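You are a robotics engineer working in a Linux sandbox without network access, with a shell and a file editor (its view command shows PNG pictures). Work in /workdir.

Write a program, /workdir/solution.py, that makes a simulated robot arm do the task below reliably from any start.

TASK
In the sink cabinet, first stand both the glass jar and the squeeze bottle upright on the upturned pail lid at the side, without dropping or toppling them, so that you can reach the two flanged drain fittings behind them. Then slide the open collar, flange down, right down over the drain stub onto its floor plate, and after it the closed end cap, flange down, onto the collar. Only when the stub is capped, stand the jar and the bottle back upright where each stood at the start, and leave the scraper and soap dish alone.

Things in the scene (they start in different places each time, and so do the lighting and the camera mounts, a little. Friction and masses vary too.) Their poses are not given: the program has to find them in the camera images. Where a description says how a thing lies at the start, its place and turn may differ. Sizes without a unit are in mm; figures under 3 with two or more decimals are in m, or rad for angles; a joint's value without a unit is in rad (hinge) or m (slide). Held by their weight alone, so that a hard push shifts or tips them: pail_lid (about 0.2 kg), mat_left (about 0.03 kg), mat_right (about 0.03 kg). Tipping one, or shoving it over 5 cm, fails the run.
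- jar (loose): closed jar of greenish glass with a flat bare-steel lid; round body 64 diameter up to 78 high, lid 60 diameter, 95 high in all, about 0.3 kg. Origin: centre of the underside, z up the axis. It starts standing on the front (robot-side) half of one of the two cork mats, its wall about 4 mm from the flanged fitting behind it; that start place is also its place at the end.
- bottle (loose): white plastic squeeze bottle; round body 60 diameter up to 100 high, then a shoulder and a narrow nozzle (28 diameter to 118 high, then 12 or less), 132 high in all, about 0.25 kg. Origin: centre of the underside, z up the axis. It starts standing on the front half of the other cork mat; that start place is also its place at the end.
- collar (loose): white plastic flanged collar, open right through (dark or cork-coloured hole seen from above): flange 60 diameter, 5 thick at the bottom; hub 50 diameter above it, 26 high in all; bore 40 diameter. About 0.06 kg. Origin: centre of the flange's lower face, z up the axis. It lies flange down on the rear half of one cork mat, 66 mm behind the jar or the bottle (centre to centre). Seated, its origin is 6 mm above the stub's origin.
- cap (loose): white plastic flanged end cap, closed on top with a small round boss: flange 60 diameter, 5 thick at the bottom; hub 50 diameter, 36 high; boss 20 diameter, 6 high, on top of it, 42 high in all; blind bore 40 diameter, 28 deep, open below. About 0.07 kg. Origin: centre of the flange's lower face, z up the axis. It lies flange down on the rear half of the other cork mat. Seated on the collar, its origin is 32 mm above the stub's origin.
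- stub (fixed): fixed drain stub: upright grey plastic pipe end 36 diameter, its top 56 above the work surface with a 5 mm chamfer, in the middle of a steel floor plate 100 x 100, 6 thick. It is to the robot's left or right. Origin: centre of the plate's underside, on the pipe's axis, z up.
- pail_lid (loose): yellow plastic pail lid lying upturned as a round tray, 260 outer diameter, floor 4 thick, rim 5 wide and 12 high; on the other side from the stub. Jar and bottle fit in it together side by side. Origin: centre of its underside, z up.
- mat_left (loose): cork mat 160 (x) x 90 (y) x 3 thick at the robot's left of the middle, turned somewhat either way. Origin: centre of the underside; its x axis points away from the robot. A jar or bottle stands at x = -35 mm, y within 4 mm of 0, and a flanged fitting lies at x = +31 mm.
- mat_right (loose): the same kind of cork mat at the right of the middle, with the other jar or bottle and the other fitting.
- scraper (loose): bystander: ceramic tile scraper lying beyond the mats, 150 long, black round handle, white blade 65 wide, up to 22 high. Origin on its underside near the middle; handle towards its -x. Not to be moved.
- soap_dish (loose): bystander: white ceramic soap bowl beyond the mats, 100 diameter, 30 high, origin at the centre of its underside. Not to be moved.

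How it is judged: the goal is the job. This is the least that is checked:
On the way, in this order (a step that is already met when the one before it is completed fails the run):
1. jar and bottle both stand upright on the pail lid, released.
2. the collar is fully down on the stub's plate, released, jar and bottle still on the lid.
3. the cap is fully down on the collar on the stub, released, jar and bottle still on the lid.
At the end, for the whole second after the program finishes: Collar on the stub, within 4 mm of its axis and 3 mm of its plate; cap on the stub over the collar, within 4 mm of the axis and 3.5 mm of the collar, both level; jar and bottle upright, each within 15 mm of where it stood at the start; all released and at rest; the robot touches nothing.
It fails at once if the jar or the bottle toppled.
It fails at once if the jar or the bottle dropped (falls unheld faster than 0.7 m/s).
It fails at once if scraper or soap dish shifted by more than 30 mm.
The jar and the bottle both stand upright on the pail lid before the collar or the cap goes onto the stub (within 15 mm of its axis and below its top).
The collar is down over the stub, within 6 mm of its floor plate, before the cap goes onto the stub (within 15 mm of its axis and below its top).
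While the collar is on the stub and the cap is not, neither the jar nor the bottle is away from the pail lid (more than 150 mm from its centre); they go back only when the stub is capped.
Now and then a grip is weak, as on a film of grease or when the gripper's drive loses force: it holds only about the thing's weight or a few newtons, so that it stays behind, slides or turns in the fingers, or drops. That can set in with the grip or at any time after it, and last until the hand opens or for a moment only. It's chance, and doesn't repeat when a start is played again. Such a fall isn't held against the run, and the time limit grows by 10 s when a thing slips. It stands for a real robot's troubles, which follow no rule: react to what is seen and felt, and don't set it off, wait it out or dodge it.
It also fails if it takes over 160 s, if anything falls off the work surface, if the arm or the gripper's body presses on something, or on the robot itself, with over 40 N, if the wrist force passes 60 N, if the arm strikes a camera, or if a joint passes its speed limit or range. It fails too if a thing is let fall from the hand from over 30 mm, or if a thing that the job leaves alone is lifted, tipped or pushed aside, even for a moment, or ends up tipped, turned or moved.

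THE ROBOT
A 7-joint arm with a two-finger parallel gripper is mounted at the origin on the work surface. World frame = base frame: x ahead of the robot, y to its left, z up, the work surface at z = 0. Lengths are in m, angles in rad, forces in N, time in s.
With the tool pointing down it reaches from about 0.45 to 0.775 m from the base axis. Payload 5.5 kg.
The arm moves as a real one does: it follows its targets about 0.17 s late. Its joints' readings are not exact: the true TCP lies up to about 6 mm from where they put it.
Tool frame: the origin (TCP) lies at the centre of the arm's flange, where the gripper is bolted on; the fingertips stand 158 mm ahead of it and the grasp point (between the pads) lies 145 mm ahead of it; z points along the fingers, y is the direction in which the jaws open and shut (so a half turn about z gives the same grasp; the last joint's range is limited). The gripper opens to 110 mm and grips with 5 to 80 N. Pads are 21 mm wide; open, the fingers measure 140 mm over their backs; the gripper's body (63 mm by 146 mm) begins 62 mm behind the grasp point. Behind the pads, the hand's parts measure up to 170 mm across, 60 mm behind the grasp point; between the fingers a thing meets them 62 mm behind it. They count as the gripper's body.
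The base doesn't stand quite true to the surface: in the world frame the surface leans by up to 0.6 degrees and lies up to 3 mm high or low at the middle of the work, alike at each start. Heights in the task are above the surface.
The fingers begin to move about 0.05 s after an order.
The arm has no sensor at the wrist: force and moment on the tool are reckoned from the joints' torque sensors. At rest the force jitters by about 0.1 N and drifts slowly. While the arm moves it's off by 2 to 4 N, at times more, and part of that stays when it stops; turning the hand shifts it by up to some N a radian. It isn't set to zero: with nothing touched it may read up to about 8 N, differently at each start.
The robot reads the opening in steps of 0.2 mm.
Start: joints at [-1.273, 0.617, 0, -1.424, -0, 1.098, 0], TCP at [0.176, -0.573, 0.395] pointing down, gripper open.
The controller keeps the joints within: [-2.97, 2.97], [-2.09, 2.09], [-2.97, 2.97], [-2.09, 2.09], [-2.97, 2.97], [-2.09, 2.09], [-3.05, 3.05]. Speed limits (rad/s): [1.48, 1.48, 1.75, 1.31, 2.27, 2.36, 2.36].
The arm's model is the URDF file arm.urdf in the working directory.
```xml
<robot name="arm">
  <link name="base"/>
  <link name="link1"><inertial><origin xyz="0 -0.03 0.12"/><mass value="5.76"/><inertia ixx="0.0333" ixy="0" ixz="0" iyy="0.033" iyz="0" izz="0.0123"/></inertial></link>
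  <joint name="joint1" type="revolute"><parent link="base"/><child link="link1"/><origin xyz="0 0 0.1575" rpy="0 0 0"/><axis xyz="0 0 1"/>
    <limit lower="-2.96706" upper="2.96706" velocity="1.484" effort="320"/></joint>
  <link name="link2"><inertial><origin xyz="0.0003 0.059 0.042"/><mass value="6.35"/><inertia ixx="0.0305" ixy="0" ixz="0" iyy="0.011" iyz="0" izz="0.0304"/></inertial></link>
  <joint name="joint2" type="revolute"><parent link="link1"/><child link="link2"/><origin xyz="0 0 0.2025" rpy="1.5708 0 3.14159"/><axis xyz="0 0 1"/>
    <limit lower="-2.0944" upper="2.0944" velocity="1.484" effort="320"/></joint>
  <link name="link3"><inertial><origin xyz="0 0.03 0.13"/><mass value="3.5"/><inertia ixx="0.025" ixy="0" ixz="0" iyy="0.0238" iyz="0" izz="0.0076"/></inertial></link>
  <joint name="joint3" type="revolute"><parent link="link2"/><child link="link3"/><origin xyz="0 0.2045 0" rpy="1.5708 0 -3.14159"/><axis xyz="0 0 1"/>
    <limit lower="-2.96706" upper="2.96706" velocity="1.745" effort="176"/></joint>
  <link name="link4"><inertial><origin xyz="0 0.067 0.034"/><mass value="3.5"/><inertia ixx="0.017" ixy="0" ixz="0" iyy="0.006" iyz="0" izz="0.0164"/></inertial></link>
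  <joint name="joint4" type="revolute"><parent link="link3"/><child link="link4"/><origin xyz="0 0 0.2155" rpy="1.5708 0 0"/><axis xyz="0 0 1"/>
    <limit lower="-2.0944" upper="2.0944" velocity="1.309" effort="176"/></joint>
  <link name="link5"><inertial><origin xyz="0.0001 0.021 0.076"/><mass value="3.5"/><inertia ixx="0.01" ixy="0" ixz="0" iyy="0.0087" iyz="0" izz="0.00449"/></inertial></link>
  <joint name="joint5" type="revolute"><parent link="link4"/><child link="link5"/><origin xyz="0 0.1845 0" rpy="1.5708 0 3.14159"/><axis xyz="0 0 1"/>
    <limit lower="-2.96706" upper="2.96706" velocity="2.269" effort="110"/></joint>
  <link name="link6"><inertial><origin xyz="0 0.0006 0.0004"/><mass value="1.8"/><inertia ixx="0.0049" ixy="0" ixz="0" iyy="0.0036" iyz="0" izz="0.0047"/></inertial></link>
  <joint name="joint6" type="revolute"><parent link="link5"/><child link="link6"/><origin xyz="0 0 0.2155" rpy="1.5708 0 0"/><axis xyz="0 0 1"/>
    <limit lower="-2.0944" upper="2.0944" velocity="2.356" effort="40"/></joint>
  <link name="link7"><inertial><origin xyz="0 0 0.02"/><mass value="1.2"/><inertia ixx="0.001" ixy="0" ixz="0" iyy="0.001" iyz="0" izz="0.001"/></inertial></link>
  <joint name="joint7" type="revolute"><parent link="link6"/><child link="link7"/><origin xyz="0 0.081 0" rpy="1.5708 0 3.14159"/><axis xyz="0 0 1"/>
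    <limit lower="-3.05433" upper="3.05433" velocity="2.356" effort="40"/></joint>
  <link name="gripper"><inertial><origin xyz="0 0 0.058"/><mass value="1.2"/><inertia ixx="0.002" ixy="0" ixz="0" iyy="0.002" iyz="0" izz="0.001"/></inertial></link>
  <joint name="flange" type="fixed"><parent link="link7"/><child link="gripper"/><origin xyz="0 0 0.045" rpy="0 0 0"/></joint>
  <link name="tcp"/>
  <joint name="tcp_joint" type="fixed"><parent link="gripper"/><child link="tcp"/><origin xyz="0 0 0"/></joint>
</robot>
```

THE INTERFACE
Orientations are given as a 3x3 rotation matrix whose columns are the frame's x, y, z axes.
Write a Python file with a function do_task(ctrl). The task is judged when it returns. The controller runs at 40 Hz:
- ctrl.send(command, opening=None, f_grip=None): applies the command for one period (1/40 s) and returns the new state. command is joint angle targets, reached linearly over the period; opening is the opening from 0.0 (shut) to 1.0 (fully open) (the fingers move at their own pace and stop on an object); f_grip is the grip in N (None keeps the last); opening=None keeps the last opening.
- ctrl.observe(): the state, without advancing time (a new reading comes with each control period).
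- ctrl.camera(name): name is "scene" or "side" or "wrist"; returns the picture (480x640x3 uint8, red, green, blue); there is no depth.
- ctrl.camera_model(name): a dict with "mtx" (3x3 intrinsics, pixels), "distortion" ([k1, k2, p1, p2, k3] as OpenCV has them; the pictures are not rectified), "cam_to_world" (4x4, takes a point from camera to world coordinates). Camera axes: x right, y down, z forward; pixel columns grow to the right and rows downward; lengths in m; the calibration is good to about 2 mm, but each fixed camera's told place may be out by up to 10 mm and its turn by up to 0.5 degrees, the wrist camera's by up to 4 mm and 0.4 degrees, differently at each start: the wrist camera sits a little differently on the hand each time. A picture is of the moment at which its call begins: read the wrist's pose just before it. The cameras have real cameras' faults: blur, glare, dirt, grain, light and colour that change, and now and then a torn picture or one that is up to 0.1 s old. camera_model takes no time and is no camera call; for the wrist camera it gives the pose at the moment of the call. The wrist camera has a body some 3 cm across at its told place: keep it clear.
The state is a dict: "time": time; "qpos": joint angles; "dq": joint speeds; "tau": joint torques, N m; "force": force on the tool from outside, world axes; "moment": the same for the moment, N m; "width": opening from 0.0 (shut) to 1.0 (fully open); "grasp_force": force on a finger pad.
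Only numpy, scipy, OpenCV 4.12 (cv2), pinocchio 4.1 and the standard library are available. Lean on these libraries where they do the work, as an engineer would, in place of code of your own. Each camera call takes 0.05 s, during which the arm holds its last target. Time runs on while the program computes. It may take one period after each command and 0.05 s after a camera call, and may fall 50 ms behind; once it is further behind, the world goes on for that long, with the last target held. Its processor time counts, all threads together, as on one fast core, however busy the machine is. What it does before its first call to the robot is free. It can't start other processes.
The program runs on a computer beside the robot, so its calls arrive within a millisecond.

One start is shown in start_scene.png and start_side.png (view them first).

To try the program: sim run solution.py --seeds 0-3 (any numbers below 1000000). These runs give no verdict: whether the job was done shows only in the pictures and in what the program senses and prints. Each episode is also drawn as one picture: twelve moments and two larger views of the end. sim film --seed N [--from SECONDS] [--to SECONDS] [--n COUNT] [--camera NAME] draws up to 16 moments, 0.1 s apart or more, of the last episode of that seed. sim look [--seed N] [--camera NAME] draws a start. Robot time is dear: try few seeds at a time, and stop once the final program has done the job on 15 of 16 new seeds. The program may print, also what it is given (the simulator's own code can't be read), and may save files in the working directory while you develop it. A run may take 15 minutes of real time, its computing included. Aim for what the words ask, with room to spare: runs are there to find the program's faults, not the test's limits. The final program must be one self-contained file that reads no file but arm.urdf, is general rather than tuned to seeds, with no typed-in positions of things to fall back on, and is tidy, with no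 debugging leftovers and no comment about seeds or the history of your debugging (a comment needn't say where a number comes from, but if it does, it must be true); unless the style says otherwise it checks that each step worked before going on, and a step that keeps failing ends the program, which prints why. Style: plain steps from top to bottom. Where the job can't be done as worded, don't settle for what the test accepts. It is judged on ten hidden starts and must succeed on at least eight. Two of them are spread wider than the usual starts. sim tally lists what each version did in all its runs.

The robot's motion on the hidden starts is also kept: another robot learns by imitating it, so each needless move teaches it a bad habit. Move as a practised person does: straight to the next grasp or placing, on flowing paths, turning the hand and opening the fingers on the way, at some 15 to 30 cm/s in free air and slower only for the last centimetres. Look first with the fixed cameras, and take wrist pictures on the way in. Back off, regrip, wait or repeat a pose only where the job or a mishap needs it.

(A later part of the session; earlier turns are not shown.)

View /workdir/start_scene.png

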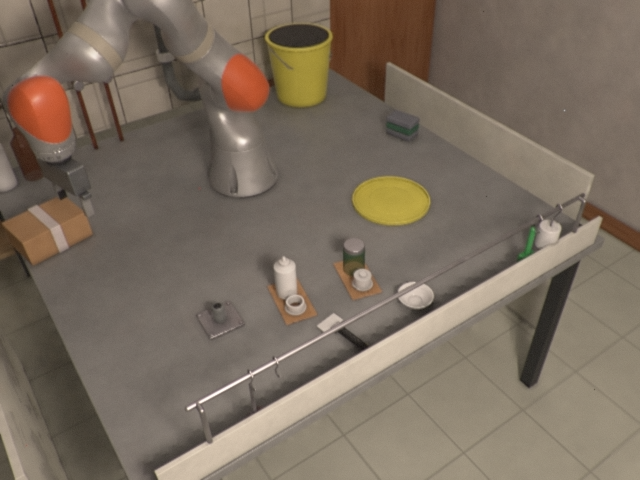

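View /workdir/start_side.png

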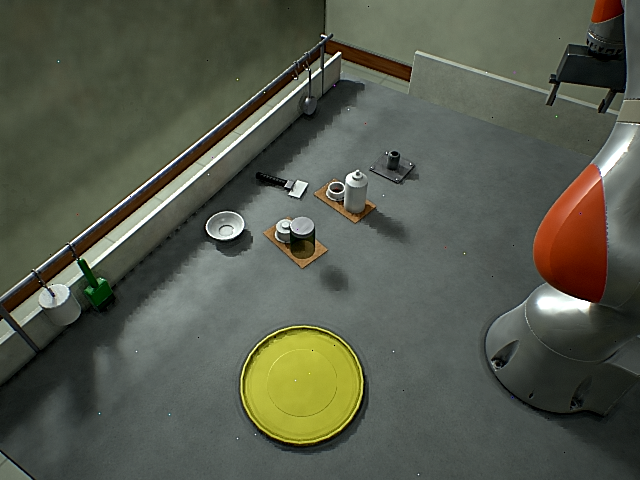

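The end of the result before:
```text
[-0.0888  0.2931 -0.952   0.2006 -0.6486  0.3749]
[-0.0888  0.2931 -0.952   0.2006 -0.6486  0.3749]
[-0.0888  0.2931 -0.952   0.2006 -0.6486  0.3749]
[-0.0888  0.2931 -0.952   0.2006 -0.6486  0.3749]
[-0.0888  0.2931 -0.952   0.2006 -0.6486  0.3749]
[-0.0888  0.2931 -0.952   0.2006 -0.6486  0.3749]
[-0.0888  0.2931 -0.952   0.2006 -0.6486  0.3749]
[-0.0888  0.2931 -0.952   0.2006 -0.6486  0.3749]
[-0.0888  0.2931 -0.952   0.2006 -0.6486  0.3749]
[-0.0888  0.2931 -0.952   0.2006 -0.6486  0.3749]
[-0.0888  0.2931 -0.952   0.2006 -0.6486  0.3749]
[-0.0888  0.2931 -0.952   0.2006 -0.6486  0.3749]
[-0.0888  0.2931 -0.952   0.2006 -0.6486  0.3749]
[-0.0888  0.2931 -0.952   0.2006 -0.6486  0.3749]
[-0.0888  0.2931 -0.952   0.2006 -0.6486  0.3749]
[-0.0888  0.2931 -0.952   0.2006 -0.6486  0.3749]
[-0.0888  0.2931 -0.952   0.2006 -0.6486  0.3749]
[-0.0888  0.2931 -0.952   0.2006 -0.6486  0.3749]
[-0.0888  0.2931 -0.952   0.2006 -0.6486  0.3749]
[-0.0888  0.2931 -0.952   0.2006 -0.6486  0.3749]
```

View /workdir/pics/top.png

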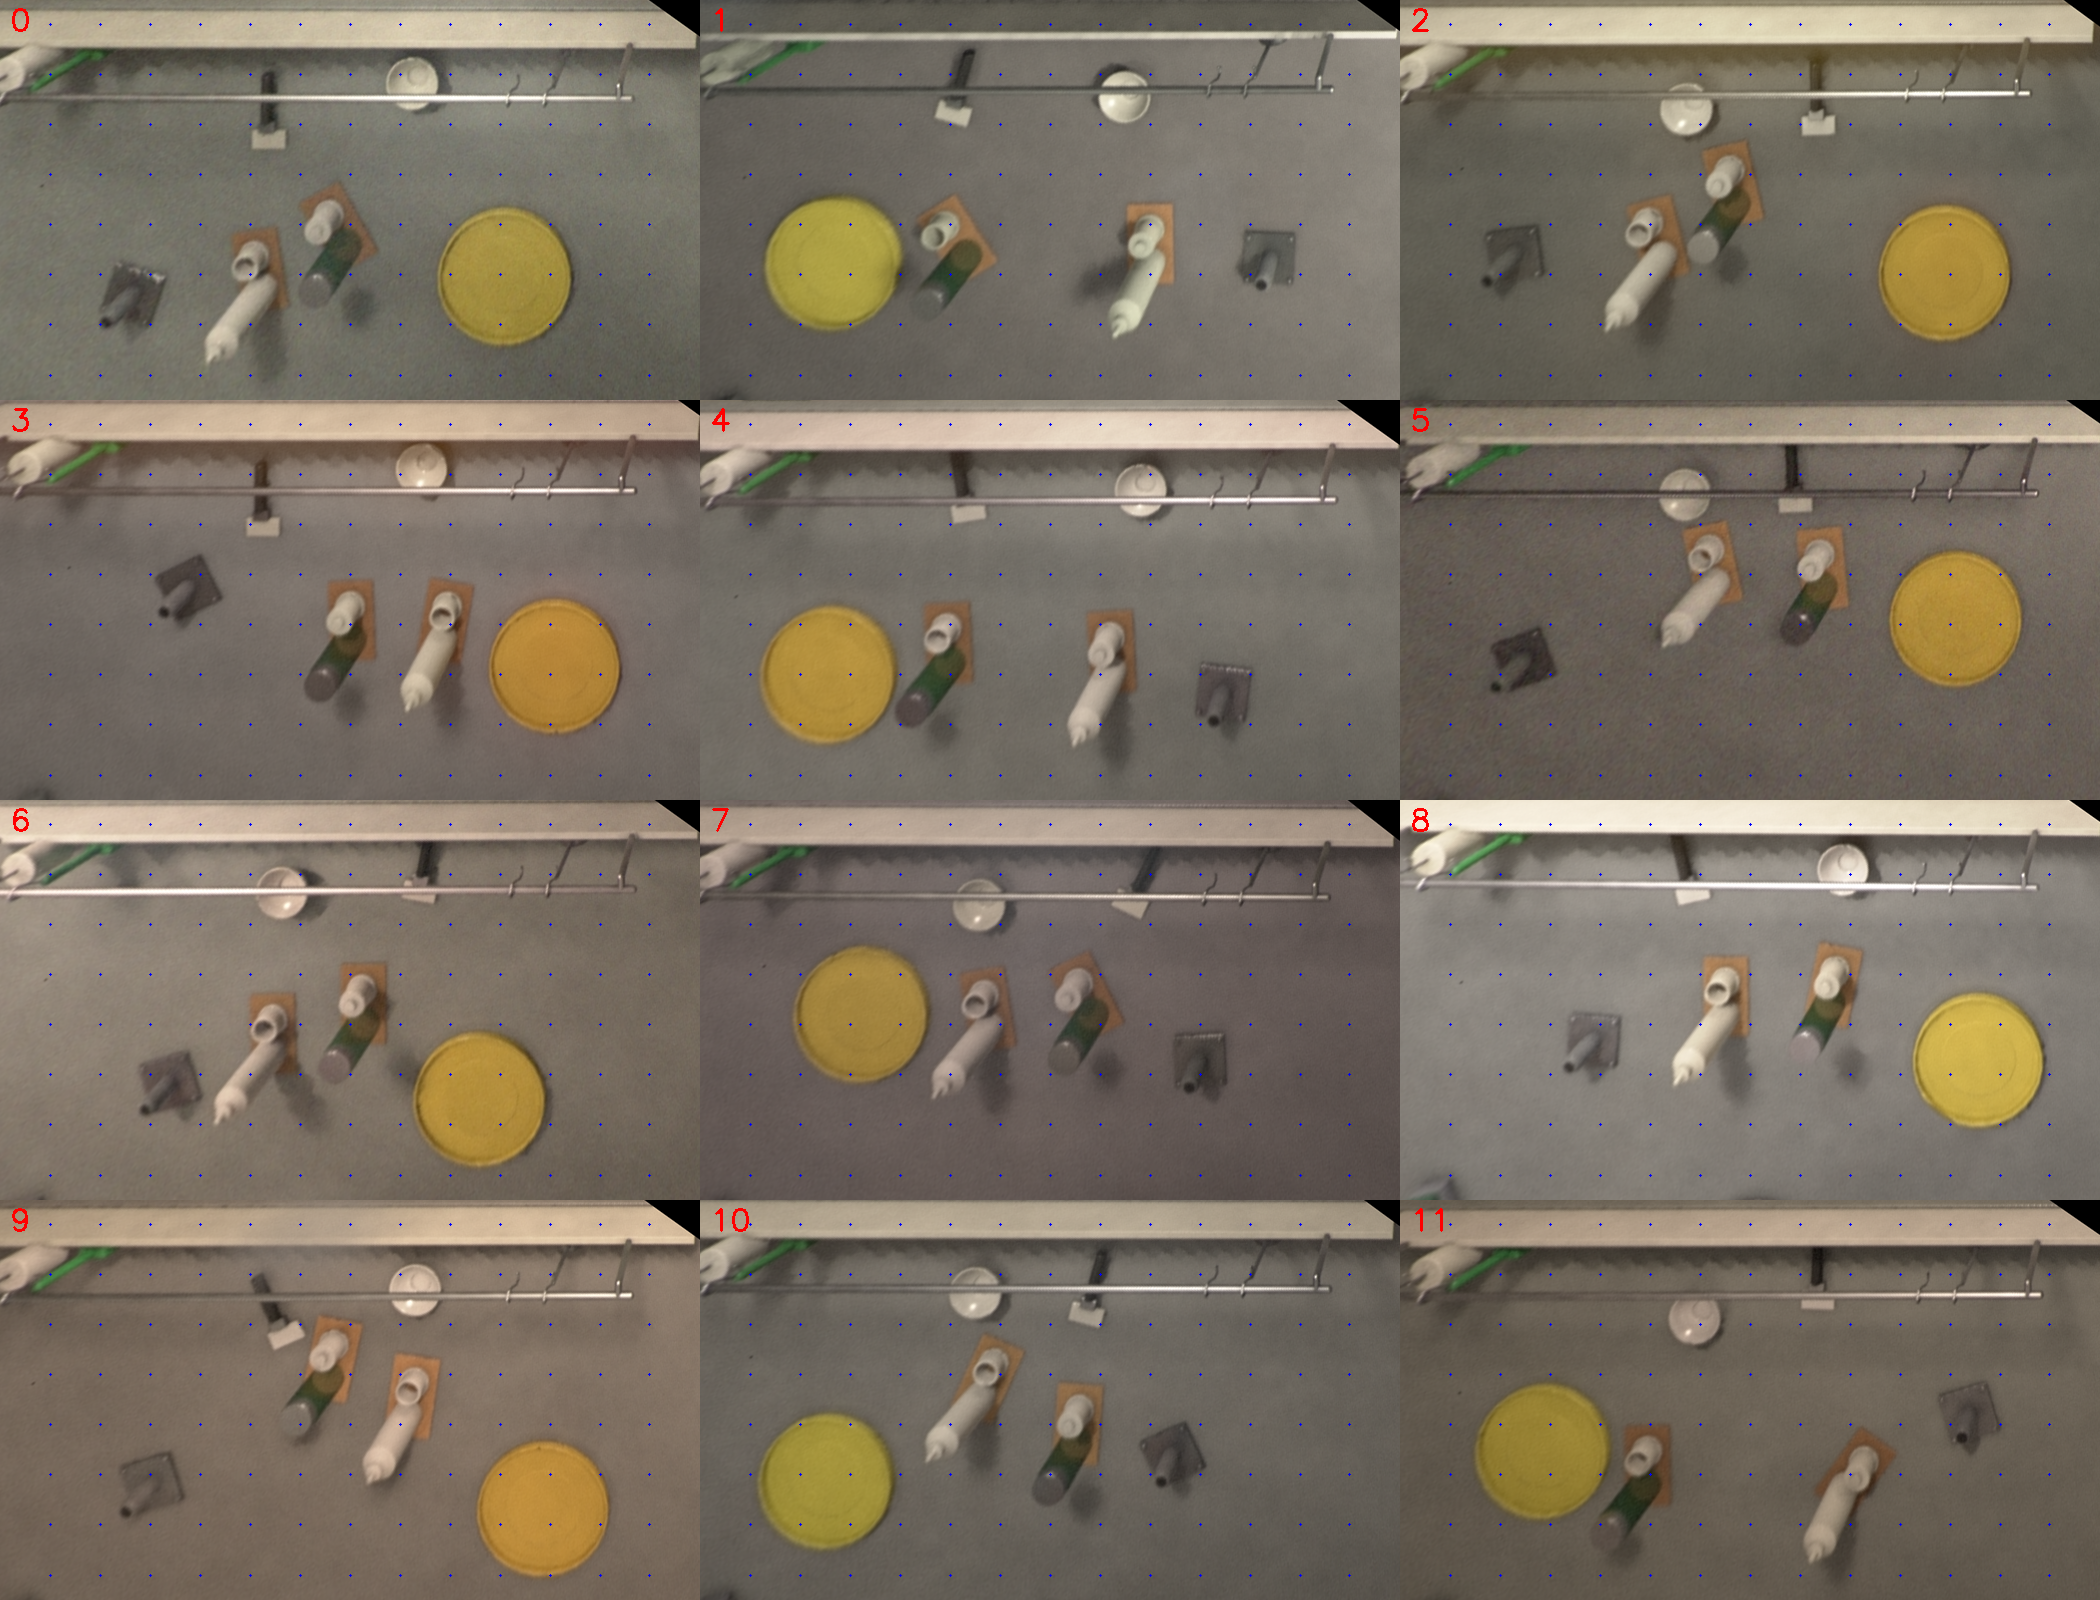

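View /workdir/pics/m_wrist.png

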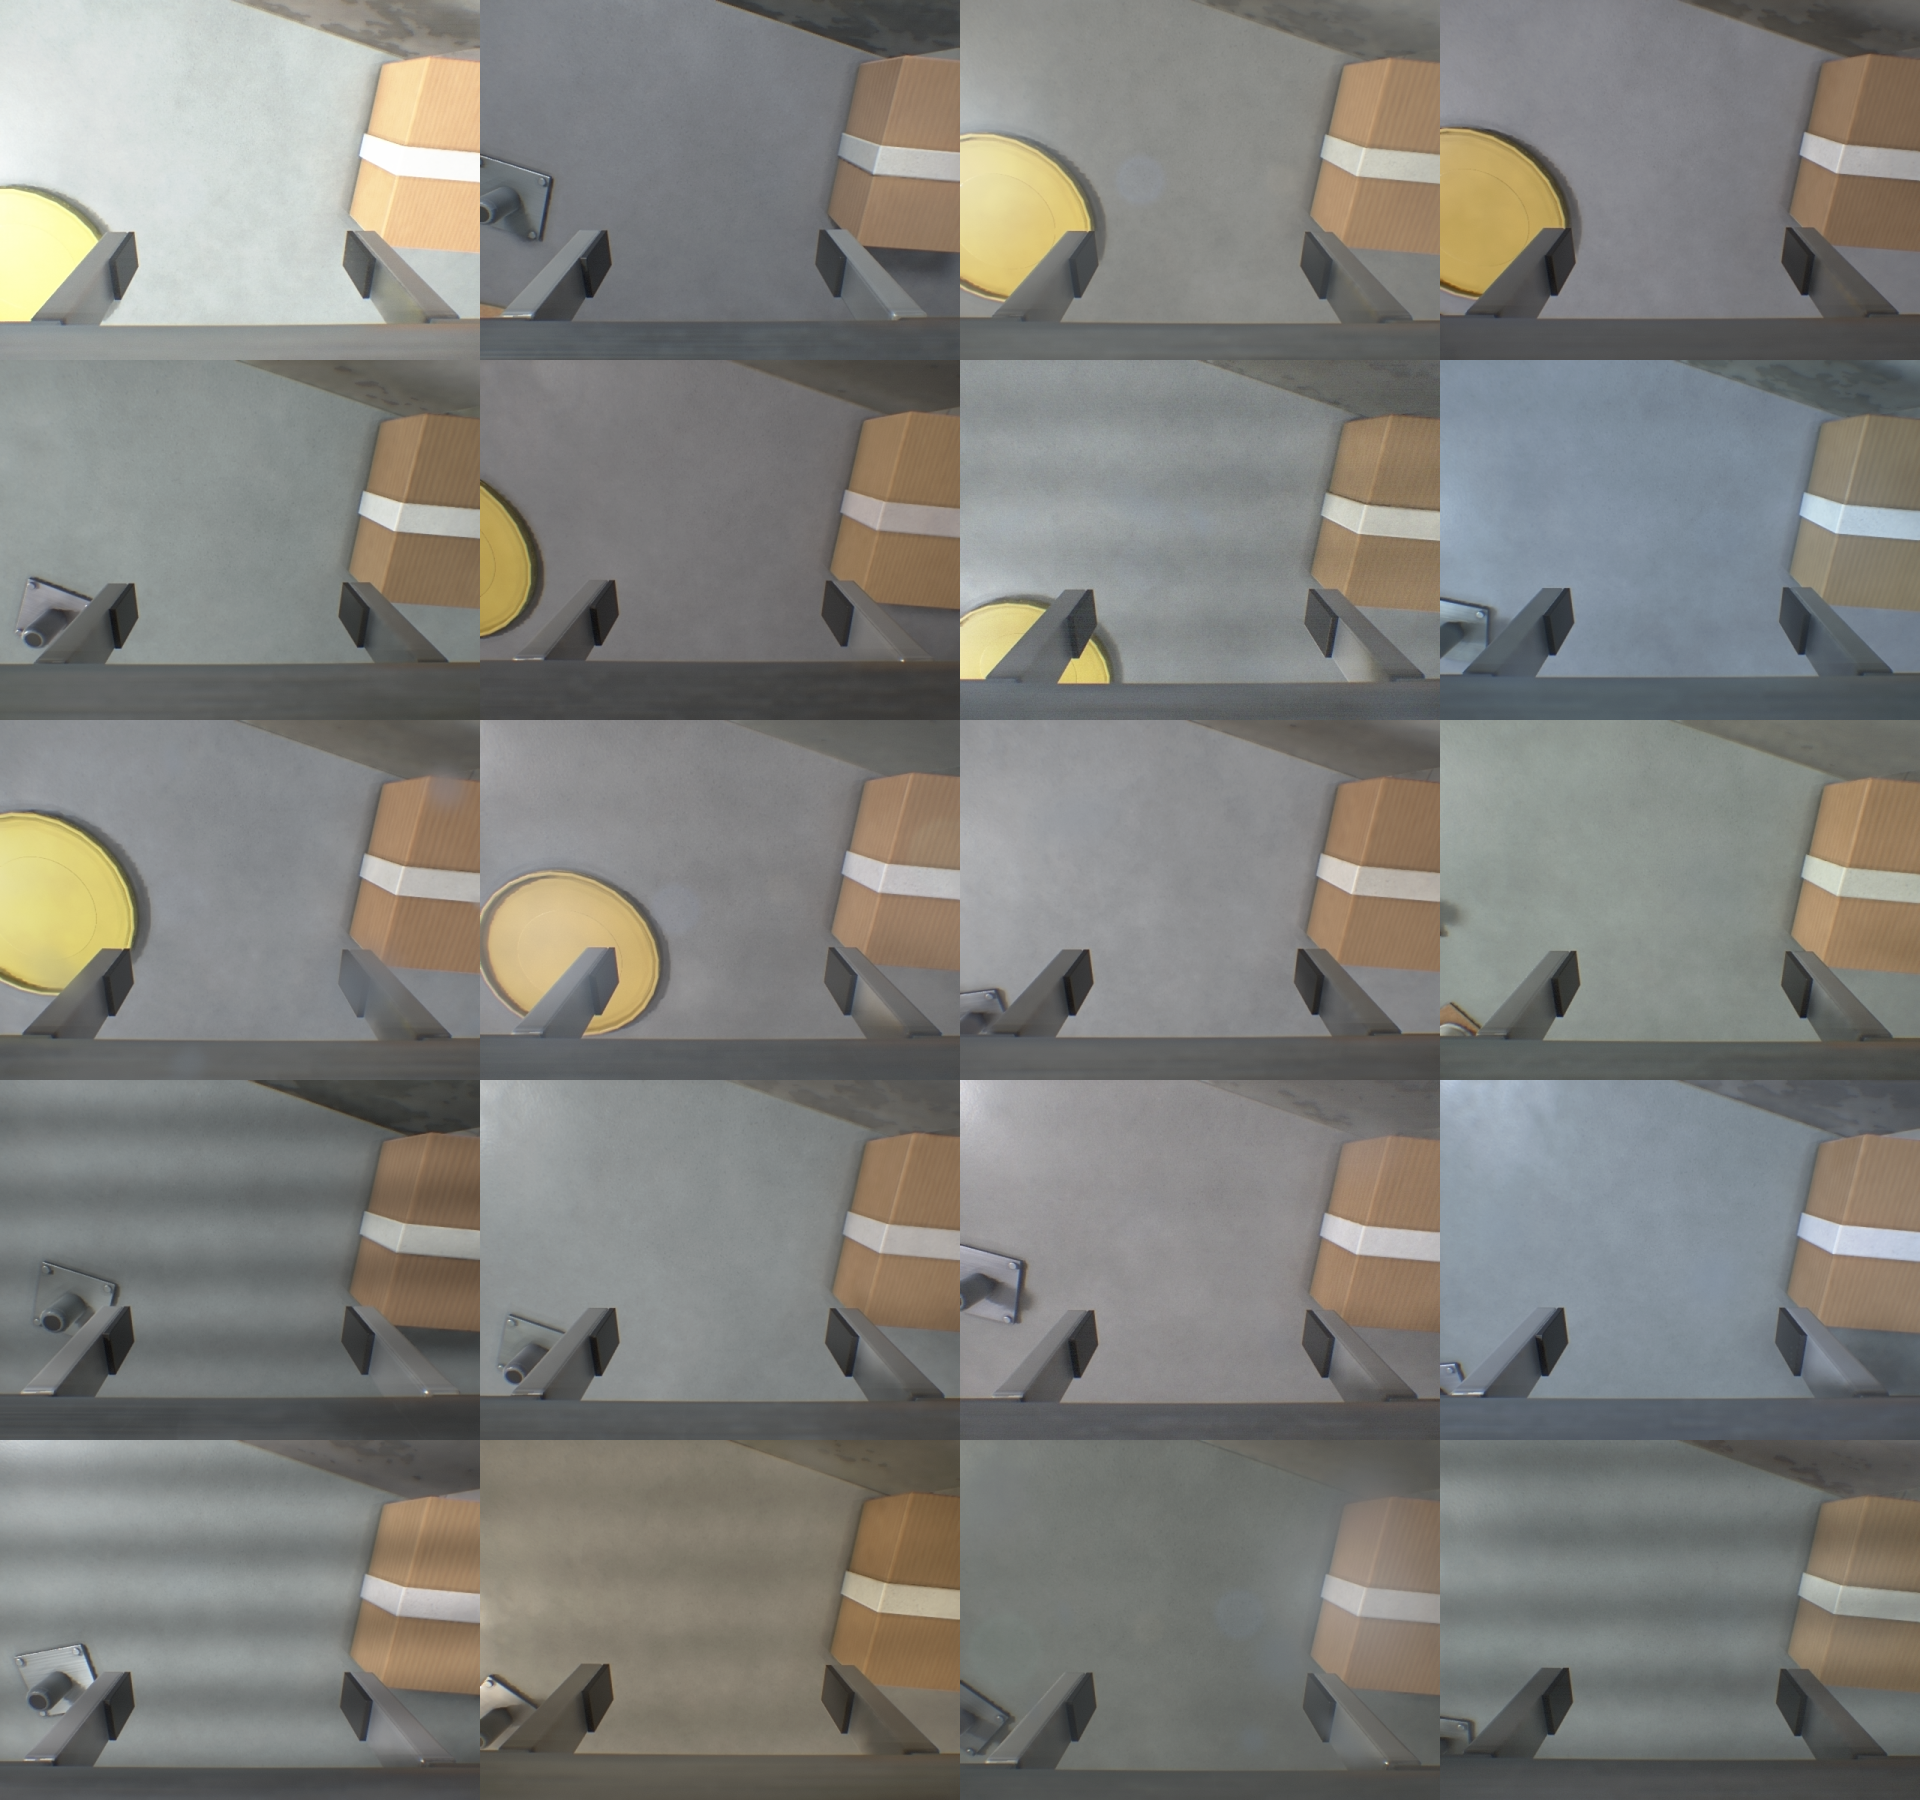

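```bash
cd /workdir; cat > t1.py <<'E'
import pickle,cv2,numpy as np,pinocchio as pin
np.set_printoptions(precision=5,suppress=True)
M=pin.buildModelFromUrdf('arm.urdf');D=M.createData()
d=pickle.load(open('data/s1.pkl','rb'))
pin.framesForwardKinematics(M,D,d['state']['qpos']);T=D.oMf[M.getFrameId('tcp')].homogeneous
print(T);print(np.linalg.inv(T)@d['wrist'][0]['cam_to_world'])
a=d['wrist'][1][0][280:450,:,::-1]
a=np.hstack([a[:,20:200],a[:,430:610]])
a=cv2.resize(cv2.convertScaleAbs(a,alpha=1.6),None,fx=5,fy=5,interpolation=cv2.INTER_CUBIC)
b=cv2.resize(d['scene'][1][0][170:340,130:490,::-1],None,fx=5,fy=5,interpolation=cv2.INTER_CUBIC)
cv2.imwrite('pics/z.png',np.vstack([a,b]))
E
python t1.py
```

View /workdir/pics/z.png

```text
[[-0.29342  0.95598  0.00047  0.17598]
 [ 0.95598  0.29342 -0.00151 -0.57337]
 [-0.00158  0.      -1.       0.395  ]
 [ 0.       0.       0.       1.     ]]
[[ 0.00116  0.95147  0.30775 -0.07915]
 [-1.       0.00085  0.00113  0.00145]
 [ 0.00081 -0.30775  0.95147  0.02022]
 [ 0.       0.       0.       1.     ]]
```

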